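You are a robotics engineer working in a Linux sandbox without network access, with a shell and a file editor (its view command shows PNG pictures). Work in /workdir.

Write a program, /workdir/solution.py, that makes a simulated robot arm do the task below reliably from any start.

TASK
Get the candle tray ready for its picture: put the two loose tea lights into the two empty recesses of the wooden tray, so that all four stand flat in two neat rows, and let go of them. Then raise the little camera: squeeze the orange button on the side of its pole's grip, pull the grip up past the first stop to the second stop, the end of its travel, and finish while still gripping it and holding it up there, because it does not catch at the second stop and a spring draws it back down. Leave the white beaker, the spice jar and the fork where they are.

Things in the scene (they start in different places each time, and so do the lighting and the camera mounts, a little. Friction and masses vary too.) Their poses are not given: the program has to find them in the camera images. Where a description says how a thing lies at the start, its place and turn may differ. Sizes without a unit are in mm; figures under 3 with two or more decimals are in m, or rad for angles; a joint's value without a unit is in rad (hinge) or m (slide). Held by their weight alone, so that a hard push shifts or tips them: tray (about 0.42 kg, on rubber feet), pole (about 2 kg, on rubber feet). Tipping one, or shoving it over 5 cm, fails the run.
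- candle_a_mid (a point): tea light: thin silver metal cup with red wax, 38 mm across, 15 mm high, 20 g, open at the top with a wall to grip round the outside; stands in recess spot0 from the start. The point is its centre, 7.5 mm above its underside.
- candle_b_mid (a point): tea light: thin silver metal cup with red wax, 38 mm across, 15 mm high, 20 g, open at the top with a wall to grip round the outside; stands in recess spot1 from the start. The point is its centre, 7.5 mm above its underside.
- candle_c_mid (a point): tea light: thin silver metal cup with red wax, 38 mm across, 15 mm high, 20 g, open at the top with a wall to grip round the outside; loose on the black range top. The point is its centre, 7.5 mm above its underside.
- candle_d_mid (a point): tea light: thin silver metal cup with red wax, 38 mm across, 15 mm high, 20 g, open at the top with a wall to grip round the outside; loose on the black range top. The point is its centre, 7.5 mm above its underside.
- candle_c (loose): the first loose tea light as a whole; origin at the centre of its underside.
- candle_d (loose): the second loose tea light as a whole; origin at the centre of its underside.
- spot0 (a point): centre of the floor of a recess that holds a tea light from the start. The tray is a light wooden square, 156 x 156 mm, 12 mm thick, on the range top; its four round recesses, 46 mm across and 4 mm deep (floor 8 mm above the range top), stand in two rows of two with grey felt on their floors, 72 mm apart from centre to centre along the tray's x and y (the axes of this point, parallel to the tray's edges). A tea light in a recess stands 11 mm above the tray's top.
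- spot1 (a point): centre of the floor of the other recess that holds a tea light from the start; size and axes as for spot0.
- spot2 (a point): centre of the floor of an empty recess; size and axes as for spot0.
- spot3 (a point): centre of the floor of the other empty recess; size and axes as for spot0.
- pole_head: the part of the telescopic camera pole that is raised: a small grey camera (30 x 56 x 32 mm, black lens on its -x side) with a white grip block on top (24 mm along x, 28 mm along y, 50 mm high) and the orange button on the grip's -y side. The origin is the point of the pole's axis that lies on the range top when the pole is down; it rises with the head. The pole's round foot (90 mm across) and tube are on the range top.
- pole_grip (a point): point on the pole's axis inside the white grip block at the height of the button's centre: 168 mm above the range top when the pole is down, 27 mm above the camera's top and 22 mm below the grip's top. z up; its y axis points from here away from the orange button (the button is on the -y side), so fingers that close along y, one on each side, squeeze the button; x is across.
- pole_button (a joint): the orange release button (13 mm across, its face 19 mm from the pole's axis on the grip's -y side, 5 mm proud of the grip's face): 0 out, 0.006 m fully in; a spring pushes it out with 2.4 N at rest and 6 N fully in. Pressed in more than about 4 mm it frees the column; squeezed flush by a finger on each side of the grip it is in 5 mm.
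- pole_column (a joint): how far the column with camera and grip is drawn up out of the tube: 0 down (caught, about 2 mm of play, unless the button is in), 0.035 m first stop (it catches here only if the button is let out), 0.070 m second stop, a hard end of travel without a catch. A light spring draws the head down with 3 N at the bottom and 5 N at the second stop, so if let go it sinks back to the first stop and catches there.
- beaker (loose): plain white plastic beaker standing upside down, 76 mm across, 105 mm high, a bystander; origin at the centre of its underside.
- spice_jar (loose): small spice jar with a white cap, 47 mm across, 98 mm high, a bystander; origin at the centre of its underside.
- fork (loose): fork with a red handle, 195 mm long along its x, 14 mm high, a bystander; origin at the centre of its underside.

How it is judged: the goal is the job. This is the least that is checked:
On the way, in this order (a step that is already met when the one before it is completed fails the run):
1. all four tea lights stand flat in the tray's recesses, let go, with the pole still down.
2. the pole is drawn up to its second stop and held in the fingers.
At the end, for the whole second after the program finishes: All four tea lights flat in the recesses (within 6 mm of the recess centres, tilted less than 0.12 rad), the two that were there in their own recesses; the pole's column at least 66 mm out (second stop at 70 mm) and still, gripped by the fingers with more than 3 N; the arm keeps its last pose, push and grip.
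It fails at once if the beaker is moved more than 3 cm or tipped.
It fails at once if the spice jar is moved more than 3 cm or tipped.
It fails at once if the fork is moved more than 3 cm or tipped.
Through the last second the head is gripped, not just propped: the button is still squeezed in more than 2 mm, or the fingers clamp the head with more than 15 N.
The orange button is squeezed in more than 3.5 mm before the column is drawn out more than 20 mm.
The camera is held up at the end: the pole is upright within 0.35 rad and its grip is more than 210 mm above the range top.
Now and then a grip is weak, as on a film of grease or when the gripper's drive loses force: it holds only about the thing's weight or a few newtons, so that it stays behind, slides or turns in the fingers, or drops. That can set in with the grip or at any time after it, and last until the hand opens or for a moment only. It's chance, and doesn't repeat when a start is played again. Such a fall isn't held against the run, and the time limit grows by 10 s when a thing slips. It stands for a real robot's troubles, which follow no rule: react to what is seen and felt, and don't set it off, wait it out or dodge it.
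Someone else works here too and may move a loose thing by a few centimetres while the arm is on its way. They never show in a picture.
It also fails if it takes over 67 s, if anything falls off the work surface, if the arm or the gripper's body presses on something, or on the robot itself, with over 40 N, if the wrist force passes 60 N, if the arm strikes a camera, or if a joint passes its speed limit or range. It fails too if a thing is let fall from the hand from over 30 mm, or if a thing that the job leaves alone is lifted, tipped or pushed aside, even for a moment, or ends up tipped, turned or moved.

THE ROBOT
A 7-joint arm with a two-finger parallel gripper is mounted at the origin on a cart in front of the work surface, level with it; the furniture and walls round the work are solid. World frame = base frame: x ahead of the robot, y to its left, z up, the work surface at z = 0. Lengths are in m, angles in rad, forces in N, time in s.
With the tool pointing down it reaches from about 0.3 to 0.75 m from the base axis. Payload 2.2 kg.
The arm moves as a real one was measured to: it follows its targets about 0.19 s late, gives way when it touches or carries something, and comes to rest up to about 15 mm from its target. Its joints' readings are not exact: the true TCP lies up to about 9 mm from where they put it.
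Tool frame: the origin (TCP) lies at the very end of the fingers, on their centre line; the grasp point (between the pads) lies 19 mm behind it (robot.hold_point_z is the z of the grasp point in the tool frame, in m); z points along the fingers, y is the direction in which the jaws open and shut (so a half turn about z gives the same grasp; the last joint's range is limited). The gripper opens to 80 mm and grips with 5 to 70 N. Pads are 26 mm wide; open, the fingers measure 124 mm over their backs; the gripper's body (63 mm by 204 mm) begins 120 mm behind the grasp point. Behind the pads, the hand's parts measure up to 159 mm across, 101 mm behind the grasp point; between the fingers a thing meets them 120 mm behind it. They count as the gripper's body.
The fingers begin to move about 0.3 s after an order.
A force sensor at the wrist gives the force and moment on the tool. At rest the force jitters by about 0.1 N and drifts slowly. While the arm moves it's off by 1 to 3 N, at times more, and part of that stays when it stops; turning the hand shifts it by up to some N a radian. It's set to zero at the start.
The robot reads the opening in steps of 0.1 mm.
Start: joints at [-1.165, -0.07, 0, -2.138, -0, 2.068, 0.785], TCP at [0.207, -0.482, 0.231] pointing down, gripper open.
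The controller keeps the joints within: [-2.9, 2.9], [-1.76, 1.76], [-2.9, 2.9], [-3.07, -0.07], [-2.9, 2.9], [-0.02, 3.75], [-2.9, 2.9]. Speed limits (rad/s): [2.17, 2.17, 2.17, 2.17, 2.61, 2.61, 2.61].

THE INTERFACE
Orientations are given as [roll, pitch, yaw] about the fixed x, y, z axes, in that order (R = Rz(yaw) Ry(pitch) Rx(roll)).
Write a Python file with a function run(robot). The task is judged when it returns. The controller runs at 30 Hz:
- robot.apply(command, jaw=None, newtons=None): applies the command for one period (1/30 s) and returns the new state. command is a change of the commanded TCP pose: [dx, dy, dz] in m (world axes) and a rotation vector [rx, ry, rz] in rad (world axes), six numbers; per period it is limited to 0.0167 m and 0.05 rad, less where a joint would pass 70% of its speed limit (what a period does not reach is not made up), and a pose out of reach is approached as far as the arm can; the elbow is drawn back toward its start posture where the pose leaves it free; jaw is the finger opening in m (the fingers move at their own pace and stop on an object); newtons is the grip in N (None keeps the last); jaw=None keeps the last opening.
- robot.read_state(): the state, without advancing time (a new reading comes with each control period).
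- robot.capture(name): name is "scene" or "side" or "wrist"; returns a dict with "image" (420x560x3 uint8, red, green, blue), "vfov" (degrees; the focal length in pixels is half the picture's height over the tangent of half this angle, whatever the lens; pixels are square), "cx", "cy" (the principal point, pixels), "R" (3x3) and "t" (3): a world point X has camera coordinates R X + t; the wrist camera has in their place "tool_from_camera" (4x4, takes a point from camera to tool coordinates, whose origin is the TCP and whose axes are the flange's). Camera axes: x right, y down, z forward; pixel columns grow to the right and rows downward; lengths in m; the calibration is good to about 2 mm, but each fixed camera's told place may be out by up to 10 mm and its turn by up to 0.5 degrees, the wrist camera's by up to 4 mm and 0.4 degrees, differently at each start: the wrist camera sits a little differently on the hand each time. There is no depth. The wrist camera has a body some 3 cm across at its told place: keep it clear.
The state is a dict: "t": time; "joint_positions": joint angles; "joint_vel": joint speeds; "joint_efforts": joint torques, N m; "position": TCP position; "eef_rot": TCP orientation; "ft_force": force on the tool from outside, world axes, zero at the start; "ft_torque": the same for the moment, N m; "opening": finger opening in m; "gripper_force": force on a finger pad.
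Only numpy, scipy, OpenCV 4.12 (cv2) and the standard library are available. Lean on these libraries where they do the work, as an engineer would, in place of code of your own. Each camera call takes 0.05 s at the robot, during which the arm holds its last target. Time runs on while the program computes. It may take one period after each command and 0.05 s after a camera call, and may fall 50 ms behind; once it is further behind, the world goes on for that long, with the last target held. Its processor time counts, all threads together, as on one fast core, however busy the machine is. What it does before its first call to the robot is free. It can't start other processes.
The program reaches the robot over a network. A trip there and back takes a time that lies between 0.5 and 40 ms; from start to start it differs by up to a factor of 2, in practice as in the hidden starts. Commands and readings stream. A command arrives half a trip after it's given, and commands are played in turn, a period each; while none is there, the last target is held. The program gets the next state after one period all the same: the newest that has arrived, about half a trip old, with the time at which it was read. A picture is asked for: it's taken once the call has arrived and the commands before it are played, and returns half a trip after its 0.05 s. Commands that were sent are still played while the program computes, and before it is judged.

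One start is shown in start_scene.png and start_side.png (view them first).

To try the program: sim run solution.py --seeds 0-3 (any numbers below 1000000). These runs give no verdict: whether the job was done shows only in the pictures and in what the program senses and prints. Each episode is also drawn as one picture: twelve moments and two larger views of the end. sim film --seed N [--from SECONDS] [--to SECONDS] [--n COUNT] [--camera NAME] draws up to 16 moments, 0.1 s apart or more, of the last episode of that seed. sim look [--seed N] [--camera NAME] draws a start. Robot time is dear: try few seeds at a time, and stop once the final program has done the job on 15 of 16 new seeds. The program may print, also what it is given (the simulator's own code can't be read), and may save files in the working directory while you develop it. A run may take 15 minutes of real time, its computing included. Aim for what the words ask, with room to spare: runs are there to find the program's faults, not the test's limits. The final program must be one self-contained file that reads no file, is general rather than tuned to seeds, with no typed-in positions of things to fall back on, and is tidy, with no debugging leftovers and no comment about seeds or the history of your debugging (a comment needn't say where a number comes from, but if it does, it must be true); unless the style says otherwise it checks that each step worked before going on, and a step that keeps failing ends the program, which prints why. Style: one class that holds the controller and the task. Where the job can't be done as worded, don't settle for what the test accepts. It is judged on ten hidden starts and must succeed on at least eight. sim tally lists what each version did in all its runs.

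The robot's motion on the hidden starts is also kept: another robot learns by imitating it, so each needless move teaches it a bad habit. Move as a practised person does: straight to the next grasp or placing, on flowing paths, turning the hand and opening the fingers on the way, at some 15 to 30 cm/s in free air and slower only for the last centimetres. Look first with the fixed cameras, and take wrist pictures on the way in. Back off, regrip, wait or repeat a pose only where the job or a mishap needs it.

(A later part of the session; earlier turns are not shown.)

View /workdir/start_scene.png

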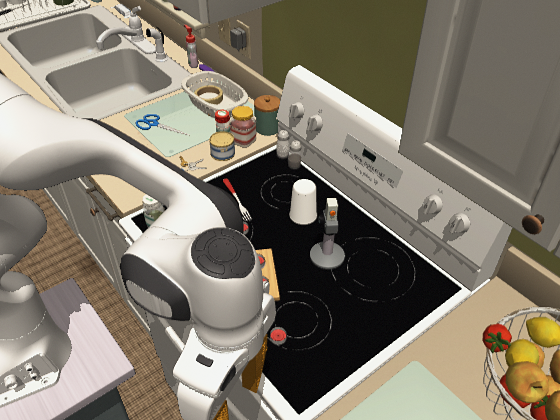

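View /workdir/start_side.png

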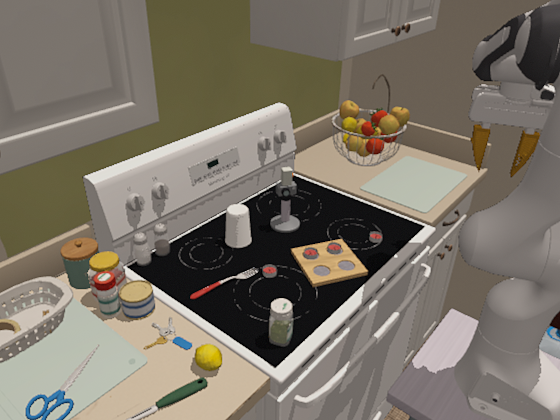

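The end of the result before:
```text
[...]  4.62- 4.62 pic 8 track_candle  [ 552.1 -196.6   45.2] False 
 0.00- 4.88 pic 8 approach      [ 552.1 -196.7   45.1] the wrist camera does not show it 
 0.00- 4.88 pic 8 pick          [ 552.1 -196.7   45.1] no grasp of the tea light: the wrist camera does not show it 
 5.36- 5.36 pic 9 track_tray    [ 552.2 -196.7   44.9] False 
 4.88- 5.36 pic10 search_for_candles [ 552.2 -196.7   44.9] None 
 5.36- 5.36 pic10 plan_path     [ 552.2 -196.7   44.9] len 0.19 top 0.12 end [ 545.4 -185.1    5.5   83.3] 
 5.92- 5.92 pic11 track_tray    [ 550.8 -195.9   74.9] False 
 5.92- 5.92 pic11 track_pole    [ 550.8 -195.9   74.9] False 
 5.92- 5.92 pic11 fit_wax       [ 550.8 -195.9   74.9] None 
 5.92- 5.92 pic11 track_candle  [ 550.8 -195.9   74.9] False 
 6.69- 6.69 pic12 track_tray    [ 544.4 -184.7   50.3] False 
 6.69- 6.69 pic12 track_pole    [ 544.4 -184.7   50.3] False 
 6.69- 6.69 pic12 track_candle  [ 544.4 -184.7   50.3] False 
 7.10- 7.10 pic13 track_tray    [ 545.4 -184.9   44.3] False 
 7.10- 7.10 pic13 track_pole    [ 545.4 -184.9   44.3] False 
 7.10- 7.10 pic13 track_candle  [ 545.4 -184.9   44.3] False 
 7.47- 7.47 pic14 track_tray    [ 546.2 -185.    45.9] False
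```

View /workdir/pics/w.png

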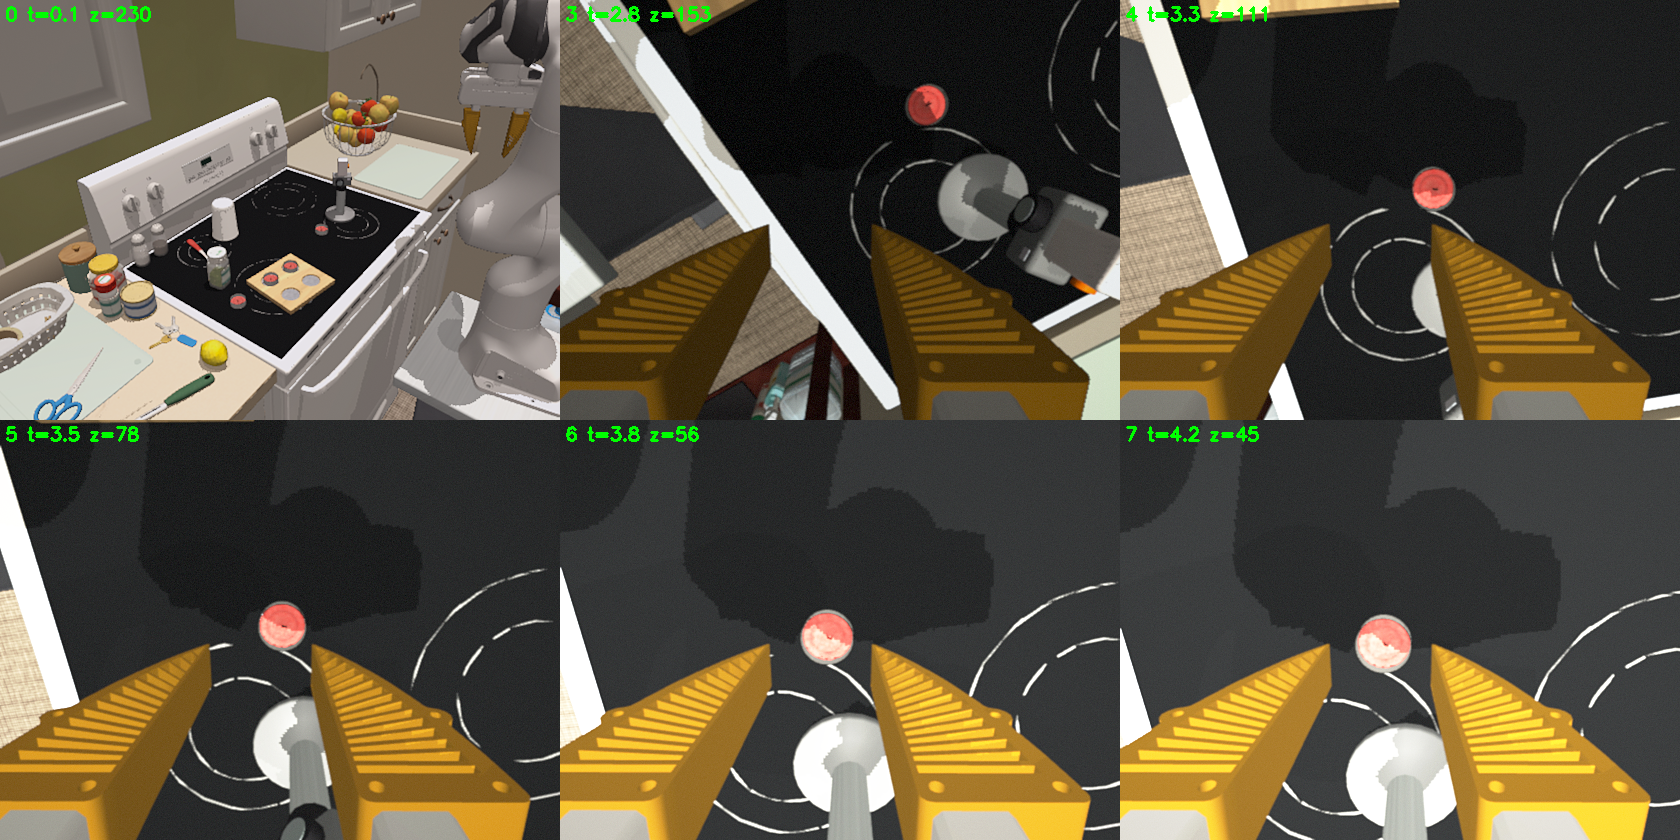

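```bash
cd /workdir; cat > dev/an9.py <<'E'
from rel import *
D=pickle.load(open('data/run_fbf67cda.pkl','rb'));t2=[]
for e in D['ev']:
    if e['name']=='track_candle':
        T,v=replay(D,e);p=np.array([.5525,-.1965,.003,0])
        o=T.fit_edges(v,p,T.cup_edges,[('cup edge',6),('cup edge',3),('cup edge',2)],turns=False)
        x,y=T.project(v,o[0][:3]+[0,0,.008]).astype(int)
        print(e['pic'],(o[0]*1e3).round(1),round(float(o[1]),2),v.image[y+12,x],v.image[y-12,x],v.image[y+12,x-8],v.image[y+24,x],v.image[y-24,x],v.image[y,x-60])
        if e['pic'] in(5,7,8,14): t2.append(cv2.resize(v.image[y-40:y+40,x-40:x+40,::-1],(400,400),interpolation=cv2.INTER_CUBIC))
        if e['pic']==8: print(v.image[y+18:y+34,x].T)
sheet(t2,4)
E
python3 dev/an9.py
```

View /workdir/pics/w.png

```text
3 [ 551.8 -198.6    5.8    0. ] 0.92 [139  56  49] [226  89  79] [144  55  47] [54 50 47] [23 25 26] [15  9 15]
4 [ 552.5 -195.7    4.8    0. ] 0.78 [255 133 117] [194  77  69] [255 149 134] [192 191 182] [13 15 21] [24 25 23]
5 [ 553.2 -194.6    2.9    0. ] 0.87 [255 177 158] [245 109  96] [255 164 147] [140 142 132] [96 95 91] [38 38 39]
6 [ 552.5 -193.8    3.8    0. ] 0.9 [255 220 197] [255 146 129] [255 216 190] [215 178 166] [165 162 154] [55 57 56]
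7 [ 552.4 -193.5    3.6    0. ] 0.88 [255 228 209] [255 166 148] [255 246 231] [255 160 146] [255 121 109] [53 57 57]
8 [ 552.4 -193.6    3.3    0. ] 0.85 [255 227 209] [255 162 145] [255 246 233] [255 172 155] [238 129 117] [36 42 40]
[[255 255 255 255 255 255 255 253 206 215 213 201 146 108  69  55]
 [210 222 230 230 224 193 172 187 202 214 210 199 143 111  70  58]
 [186 202 212 212 202 173 155 172 190 200 199 187 137 106  67  60]]
11 [ 552.7 -194.     3.7    0. ] 0.85 [255 199 179] [252 125 110] [255 201 177] [186 160 152] [160 159 150] [41 44 46]
12 [ 552.5 -194.     3.8    0. ] 0.88 [255 189 168] [255 153 133] [255 186 165] [184 160 151] [155 156 147] [50 49 50]
13 [ 552.4 -193.7    3.4    0. ] 0.9 [255 227 202] [255 159 140] [255 234 218] [255 173 161] [198 185 174] [58 60 62]
14 [ 552.4 -193.7    3.4    0. ] 0.92 [255 228 207] [255 183 159] [255 232 213] [250 200 186] [173 153 145] [58 62 62]
17 [ 552.4 -193.8    3.3    0. ] 0.93 [255 228 207] [255 187 161] [255 229 210] [255 174 162] [186 179 169] [61 64 63]
18 [ 552.4 -193.7    3.4    0. ] 0.92 [255 229 208] [255 197 169] [255 229 210] [250 178 168] [191 175 163] [59 59 57]
19 [ 552.3 -193.7    3.3    0. ] 0.93 [255 228 207] [255 185 164] [255 230 210] [253 178 167] [199 184 174] [54 57 60]
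22 [ 552.3 -193.8    3.2    0. ] 0.92 [255 229 208] [255 187 164] [255 231 212] [255 178 167] [190 184 172] [62 64 65]
23 [ 552.4 -193.8    3.2    0. ] 0.92 [255 229 210] [255 198 172] [255 230 210] [243 174 163] [187 182 172] [58 62 62]
24 [ 552.3 -193.8    3.2    0. ] 0.9 [255 228 210] [255 189 167] [255 233 212] [252 171 158] [192 183 172] [57 62 62]
27 [ 552.4 -193.7    3.4    0. ] 0.93 [255 226 206] [255 189 164] [255 231 210] [255 167 157] [186 181 171] [57 63 62]
28 [ 552.4 -193.8    3.3    0. ] 0.92 [255 226 204] [255 197 173] [255 233 215] [247 161 150] [189 183 174] [58 61 60]
29 [ 552.4 -193.7    3.4    0. ] 0.92 [255 227 208] [255 197 169] [255 231 212] [255 169 157] [185 181 171] [60 63 64]
```

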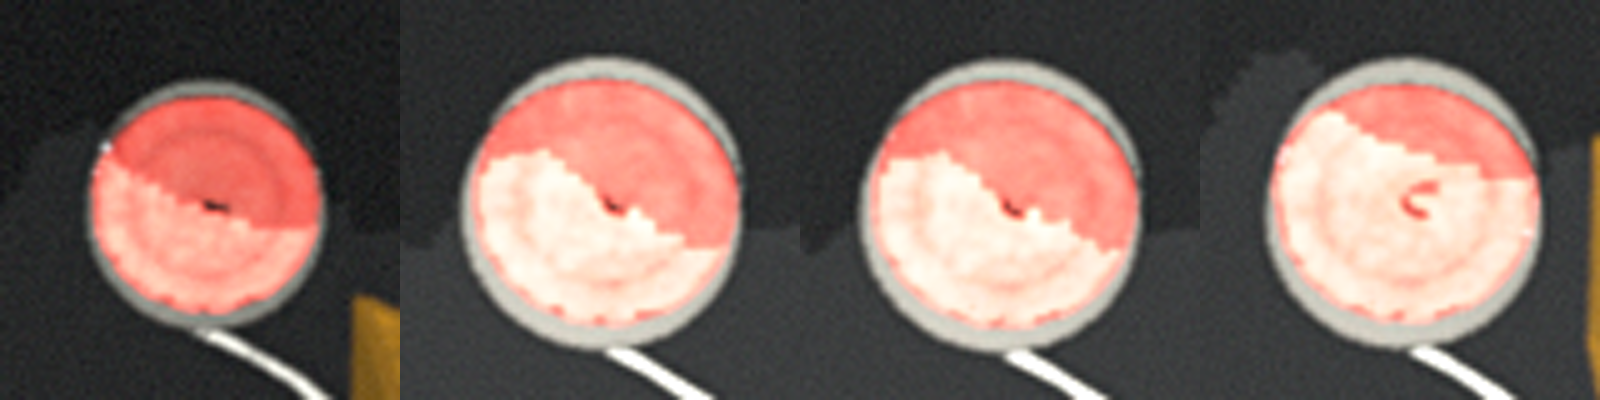

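```bash
cd /workdir; PYTHONPATH=$PYTHONPATH:dev python3 - <<'E'
from ed import *
between('    "wax": lambda','    "white"','''    "wax": lambda r, g, b: np.clip(np.maximum(4.5 * (r - g - abs(g - b)) / (r + g + 60) - 0.5,
                                              (r > 250) * (g - b < 35) * (r - g - 12) / 15), 0, 1),
    "wood": lambda r, g, b: np.clip(np.maximum(np.minimum(10 * (g - b) / (g + b + 60) - 0.6, (g - 50) / 25),
                                               (g > 235) * (g - b - 15) / 25), 0, 1),
''')
rep("# Colour features. Those named","# Colour features; wax and wood have a second term for overexposed pixels.\n# Those named")
between("    def track_candle","    def held_candle",'''    def track_candle(self, view, candle):
        """Find the tea light near where it was: someone may have moved it."""
        def vacant(pose):
            return all(np.linalg.norm((pose - t.pose)[:2]) > 0.028
                       for t in self.things if t.kind == "candle" and t is not candle)

        def gap(pose):
            return np.linalg.norm((pose - candle.pose)[:2])

        red = [pose for pose in self.red_discs(view) if vacant(pose) and gap(pose) < 0.09]
        start = min(red, key=gap, default=candle.pose)
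        on_tray = abs(self.placed([0, 0, 0, -self.tray.pose[3]], [(start - self.tray.pose)[:3]])[0, :2]).max() < TRAY_HALF
        pose = None
        if on_tray:
            sunk = self.nearest_recess(start)[1] < 0.012
            level = self.tray.pose[2] + (RECESS_FLOOR if sunk else TRAY_TOP)
        else:
            pose = self.fit_cup(view, start, 0.012 if red else 0.05)
            close = pose is not None and view.centre[2] - pose[2] < 0.3
            level = pose[2] if close else candle.pose[2]
        if pose is None and red:
            pose = self.fit_wax(view, start)
        if pose is None or not vacant(pose):
            return False
        self.sighted(candle, self.at_level(view, pose, level))
        return True

''')
between("    def cup_edges","    def fit_wax",'''    def fit_cup(self, view, pose, radius):
        """Fit the cup's outline against the black top: its foot on the near side, its rim on the far side."""
        def edges(camera):
            normals = self.ring(1, 0, 60)
            near = normals @ camera[:, None] > 0
            return np.where(near, self.ring(CUP_R, 0, 60), self.ring(CUP_R, CANDLE_H, 60)), normals

        inside = np.vstack([self.ring(0.015, 0.008), self.ring(0.006, 0.008, 4)])
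        template = [("lit", 1, inside), ("wax", 0.3, inside), ("lit", -1, self.ring(0.025, 0.008))]
        pose, _ = self.best_match(view, self.grid(pose, radius, 0.002, [0]), template)
        stages = [("lit", 7), ("lit", 4), ("cup edge", 2), ("cup edge", 2)]
        pose, share, errors = self.fit_edges(view, pose, edges, stages, turns=False)
        return pose if share > 0.7 and errors.max() < 0.004 and abs(pose[2]) < 0.03 else None

''')
rep('{"grey": 10, "wax": 0.15, "wood": 0.15, "finger": 0.08}.get(name, 0.008))','(10 if name == "grey" else 0.008 if name.endswith("edge") else 0.1))')
between("    def note_if_seated","    def forget",'''    def nearest_recess(self, pose):
        gaps = np.linalg.norm(self.placed(self.tray.pose, RECESSES)[:, :2] - pose[:2], axis=1)
        return int(gaps.argmin()), gaps.min()

    def note_if_seated(self, candle, within=SEATED_WITHIN):
        recess, gap = self.nearest_recess(candle.pose)
        if gap < within:
            self.seated[recess] = candle
            candle.pose[:3] = self.recess_position(recess)
        return gap < within

''')
between("            gaps = np.linalg.norm((self.placed(self.tray.pose, RECESSES) - candle","\n    def on_range_top","            self.note_if_seated(candle, within=0.03)\n")
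rep("""                self.search_for_candles()

    def loose""","""                self.search_for_candles(lowest=0.12 if trouble == last_trouble else 0.0)
            last_trouble = trouble

    def loose""")
rep("        failures = 0\n","        failures, last_trouble = 0, None\n")
rep("def search_for_candles(self):","def search_for_candles(self, lowest=0.0):")
rep("""        for height in (0.0, 0.12, 0.24):
            if height > self.ref[2]:
                self.move_straight(np.r_[self.ref[:2], height, self.ref[3]])
            elif height:
                continue
""","""        here = max(self.ref[2], lowest)
        for height in [here] + [h for h in (0.12, 0.24) if h > here + 0.03]:
            if height > self.ref[2]:
                self.move_straight(np.r_[self.ref[:2], height, self.ref[3]])
""")
rep("(2.5 if sighted else 0.8)","(2.5 if sighted or holding else 0.8)")
save()
E
cat > dev/an10.py <<'E'
from rel import *
import glob
for f in sorted(glob.glob('data/run_*.pkl')):
    D=pickle.load(open(f,'rb'));ev=D['ev'];print(f)
    for i,e in enumerate(ev):
        if e['name']=='track_candle':
            T,v=replay(D,e);c=[t for t in T.things if t.kind=='candle' and np.allclose(t.pose,e['x'])];c=c[0] if c else NS(kind='candle',pose=e['x'].copy(),seen=True)
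            c.pose[:2]+=[.01,-.012];fc=T.fit_cup;o=[]
            def spy(*a): r=fc(*a);o.append(r);return r
            T.fit_cup=spy;t=time.process_time();r=T.track_candle(v,c)
            print('  ',e['pic'],e['r'],r,'cup' if o and o[0] is not None else 'NOCUP' if o else 'tray',((c.pose-e['x'])[:3]*1e3).round(1),round((time.process_time()-t)*1e3),end=';')
    print()
E
python3 dev/an10.py
mkdir -p data/s2; cat > dev/probe0.py <<'E'
import numpy as np, pickle, zlib
def run(robot):
    s=robot.read_state();d={n:robot.capture(n) for n in ("scene","side","wrist")};d['state']=s
    k='%08x'%zlib.crc32(np.asarray(d['side']['t']).tobytes())
    pickle.dump(d,open('/workdir/data/s2/%s.pkl'%k,'wb'));print('key',k)
E
sim run dev/probe0.py --seeds 12-35 > data/s2.txt; python3 - <<'E'
import re,os
for s,k in re.findall(r'seed (\d+): ran.*?key (\w+)',open('/workdir/data/s2.txt').read(),re.S): os.rename(f'/workdir/data/s2/{k}.pkl',f'/workdir/data/s2/{s}.pkl')
E
python3 dev/off.py 'data/s2/*.pkl'
```

View /workdir/pics/survey0.png

View /workdir/pics/survey1.png

```text
data/run_5cb23768.pkl
   3 True True cup [0. 0. 0.] 19;   4 True True cup [ 0.1 -0.1  1.3] 9;   5 True True cup [ 0.3 -0.   1.3] 14;   6 True True cup [0.3 0.  1.1] 12;   7 True True cup [0.4 0.1 0.9] 12;   13 True True tray [-1.1 -0.2 -1. ] 7;   14 True True tray [-1.1 -0.2 -1. ] 7;   16 True True cup [-0.2 -0.5  1.1] 12;   17 True True cup [-0.  0.  0.] 12;   18 True True cup [0.3 0.  1.4] 12;   19 True True cup [0.5 0.1 1.4] 12;   20 True True cup [0.4 0.1 1. ] 12;   26 True True tray [-1.  -0.6 -1. ] 8;
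data/run_7f20bf50.pkl
   3 True True cup [-0.  0.  0.] 13;   4 True True cup [ 0. -0.  0.] 14;   5 True True cup [ 0.  0. -0.] 12;   6 True True cup [ 0.   0.1 -0.2] 11;   7 True True cup [-0.   0.  -0.1] 12;   13 True True tray [0. 0. 0.] 7;   14 False True cup [-4.7 15.3  4.5] 16;   15 True True cup [-0. -0.  0.] 13;   16 True True cup [ 0. -0.  0.] 12;   17 True True cup [-0.  0.  0.] 11;   18 True True cup [-0. -0. -0.] 13;   24 True True tray [0. 0. 0.] 7;
data/run_ba915a1b.pkl
   3 True True cup [0. 0. 0.] 11;   4 True True cup [-0.  0.  0.] 10;   5 True True cup [ 0. -0.  0.] 9;   6 True True cup [ 0.  0. -0.] 9;   7 True True cup [ 0.  0. -0.] 10;   13 True True tray [0. 0. 0.] 6;   14 True True cup [ 0.  0. -0.] 10;   15 True True cup [-0. -0.  0.] 9;   16 True True cup [ 0. -0. -0.] 11;   17 True True cup [ 0. -0.  0.] 11;   18 True True cup [-0.   0.  -0.1] 10;   24 True True tray [0. 0. 0.] 5;
data/run_be375b2c.pkl
   3 True True cup [0. 0. 0.] 13;   4 True True cup [ 0.  0. -0.] 18;   5 True True cup [-0.1 -0.3  1.2] 15;   6 True True cup [-0.  -0.4  1.2] 15;   7 True True cup [ 0.  -0.4  1. ] 17;   13 True True tray [-0.2  1.1 -1. ] 9;   14 True True cup [ 0.3 -0.8  1.1] 16;   15 True True cup [ 0.6 -0.3  1.5] 15;   16 True True cup [0.4 0.1 1.2] 15;   17 True True cup [0.4 0.2 1.1] 14;   18 True True cup [0.3 0.1 0.9] 17;   24 True True tray [-0.4 -1.1 -1. ] 9;
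data/run_db22df1f.pkl
   3 True True cup [0. 0. 0.] 12;   4 True True cup [ 0. -0.  0.] 11;   5 True True cup [-0.  0. -0.] 12;   6 True True cup [ 0.  -0.   0.1] 12;   7 True True cup [-0.  0. -0.] 12;   13 True True tray [0. 0. 0.] 7;   14 True True cup [ 0.  -0.1  0.1] 12;   15 True True cup [ 0. -0. -0.] 11;   16 True True cup [-0. -0.  0.] 12;   17 True True cup [ 0.  0. -0.] 11;   18 True True cup [-0. -0.  0.] 11;   24 True True tray [ 0. -0.  0.] 6;
data/run_fbf67cda.pkl
   3 True True cup [-0. -0.  0.] 14;   4 True True cup [-0. -0.  0.] 12;   5 False True cup [0.4 2.1 2.9] 12;   6 False True cup [-0.3  2.9  3.7] 14;   7 False True cup [-0.3  3.2  3.6] 14;   8 False True cup [-0.3  3.1  3.2] 16;   11 False True cup [ 7.3 -9.   3.7] 16;   12 False True cup [ 7.1 -8.9  3.8] 15;   13 False True cup [ 7.  -8.7  3.4] 15;   14 False True cup [ 7.  -8.7  3.3] 17;   17 False True cup [ 6.8 -9.6  3.2] 17;   18 False True cup [ 6.8 -9.5  3.5] 14;   19 False True cup [ 6.8 -9.5  3.3] 17;   22 False True cup [ 6.5 -9.5  3.2] 16;   23 False True cup [ 6.6 -9.5  3.2] 15;   24 False True cup [ 6.5 -9.5  3.2] 16;   27 False True cup [ 6.6 -9.1  3.4] 17;   28 False True cup [ 6.6 -9.1  3.3] 19;   29 False True cup [ 6.6 -9.1  3.4] 17;
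data/s2/12.pkl 0.29 [-1.5794 -0.6488  2.7986] [2, 3] 2 310.0 [0.62 0.63 1.87 1.87 2.95 2.95 1.89 1.94 2.88 1.66 1.78]
data/s2/13.pkl 0.25 [-0.3592 -3.3042  1.7417] [3, 0] 2 340.0 [0.73 0.74 1.97 1.99 2.76 2.8  1.78 1.89 2.75 1.84 1.26]
data/s2/14.pkl 0.25 [ 1.6812 -1.8573  0.7428] [3, 0] 2 290.0 [0.76 0.78 1.8  1.82 1.93 1.96 1.9  1.91 2.73 1.89 1.64]
data/s2/15.pkl 0.24 [-0.5998  2.6811  2.6676] [2, 3] 2 290.0 [0.67 0.68 1.87 1.87 2.8  2.83 1.94 1.96 2.78 1.87 1.76]
data/s2/16.pkl 0.24 [ 2.2587 -0.5203  2.1073] [2, 3] 2 330.0 [0.82 0.83 1.65 1.68 2.8  2.8  1.77 1.77 2.76 1.85 1.44]
data/s2/17.pkl 0.25 [-2.4775 -0.6514  2.9661] [3, 0] 2 300.0 [0.85 0.85 1.63 1.66 2.84 2.84 1.97 1.98 2.78 1.94 1.64]
data/s2/18.pkl 0.25 [ 2.1984 -1.7123  2.8755] [2, 3] 2 320.0 [0.82 0.83 2.   2.   2.9  2.91 1.86 1.95 2.85 1.94 1.28]
data/s2/19.pkl 0.26 [ 0.8348  0.9564 -0.0708] [2, 3] 2 300.0 [0.69 0.69 1.72 1.77 2.7  2.79 1.76 1.79 2.76 1.82 1.61]
data/s2/20.pkl 0.25 [-0.0882 -1.1325  1.4905] [3, 0] 2 320.0 [0.65 0.66 1.69 1.7  2.17 2.22 1.84 1.87 2.71 1.79 1.24]
data/s2/21.pkl 0.25 [-1.6478 -1.369   1.198 ] [2, 3] 2 340.0 [0.63 0.63 1.83 1.84 2.82 2.89 1.99 2.   2.72 1.85 1.27]
data/s2/22.pkl 0.25 [ 1.1673 -1.6433 -1.1632] [3, 0] 2 330.0 [0.66 0.66 1.98 1.99 2.96 2.99 1.96 1.98 2.55 1.84 1.23]
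data/s2/23.pkl 0.26 [ 0.9874 -1.6713  3.4188] [3, 0] 2 300.0 [0.9  0.9  1.82 1.85 2.79 2.84 1.67 1.7  2.78 1.88 1.28]
data/s2/24.pkl 0.26 [-3.515   2.1358 -1.4057] [2, 3] 2 290.0 [0.68 0.7  1.83 1.84 2.62 2.7  1.87 1.87 2.81 1.87 1.63]
data/s2/25.pkl 0.24 [1.5447 1.5698 0.466 ] [2, 3] 2 290.0 [0.61 0.61 1.59 1.62 2.77 2.83 1.97 1.97 2.86 1.76 1.49]
data/s2/26.pkl 0.24 [ 3.1137 -0.0814  1.4029] [3, 0] 2 330.0 [0.75 0.77 2.   2.   2.8  2.81 1.9  1.92 2.84 1.92 1.29]
data/s2/27.pkl 0.24 [-0.6349 -3.6731 -1.3965] [2, 3] 2 330.0 [0.73 0.73 1.89 1.91 2.84 2.91 1.85 1.92 2.76 1.92 1.25]
data/s2/28.pkl 0.27 [-2.3782  0.5033 -1.0859] [2, 3] 2 330.0 [0.62 0.63 1.8  1.81 2.64 2.65 1.91 1.93 2.82 1.85 1.27]
data/s2/29.pkl 0.23 [ 2.0344 -1.4131  2.005 ] [2, 3] 2 320.0 [0.73 0.73 2.   2.   2.91 2.95 1.89 1.91 2.66 1.63 1.59]
data/s2/30.pkl 0.25 [ 1.6598 -0.9255 -1.3622] [3, 0] 2 290.0 [0.81 0.81 1.9  1.92 2.62 2.67 1.88 1.91 2.8  1.89 1.55]
data/s2/31.pkl 0.26 [-2.2676 -4.3034  0.4384] [3, 0] 2 310.0 [0.75 0.75 1.36 1.36 2.59 2.63 1.87 1.9  2.9  1.71 1.57]
data/s2/32.pkl 0.25 [-0.3356 -0.3829  1.9563] [2, 3] 2 270.0 [0.69 0.69 1.88 1.89 2.58 2.63 1.92 1.94 2.7  1.82 1.73]
data/s2/33.pkl 0.24 [-3.8649 -1.0655 -0.4578] [2, 3] 2 300.0 [0.69 0.71 1.94 1.95 2.97 2.99 1.84 1.84 2.57 1.56 1.65]
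data/s2/34.pkl 0.26 [2.4406 0.3269 0.5315] [3, 0] 2 300.0 [0.69 0.71 1.53 1.54 2.94 2.96 1.99 1.99 2.76 1.69 1.61]
data/s2/35.pkl 0.24 [ 2.2812 -1.6049 -2.4221] [3, 0] 1 300.0 [0.72 0.73 2.   2.   2.9  2.93 1.85 1.85 2.76 1.73 1.83]
```

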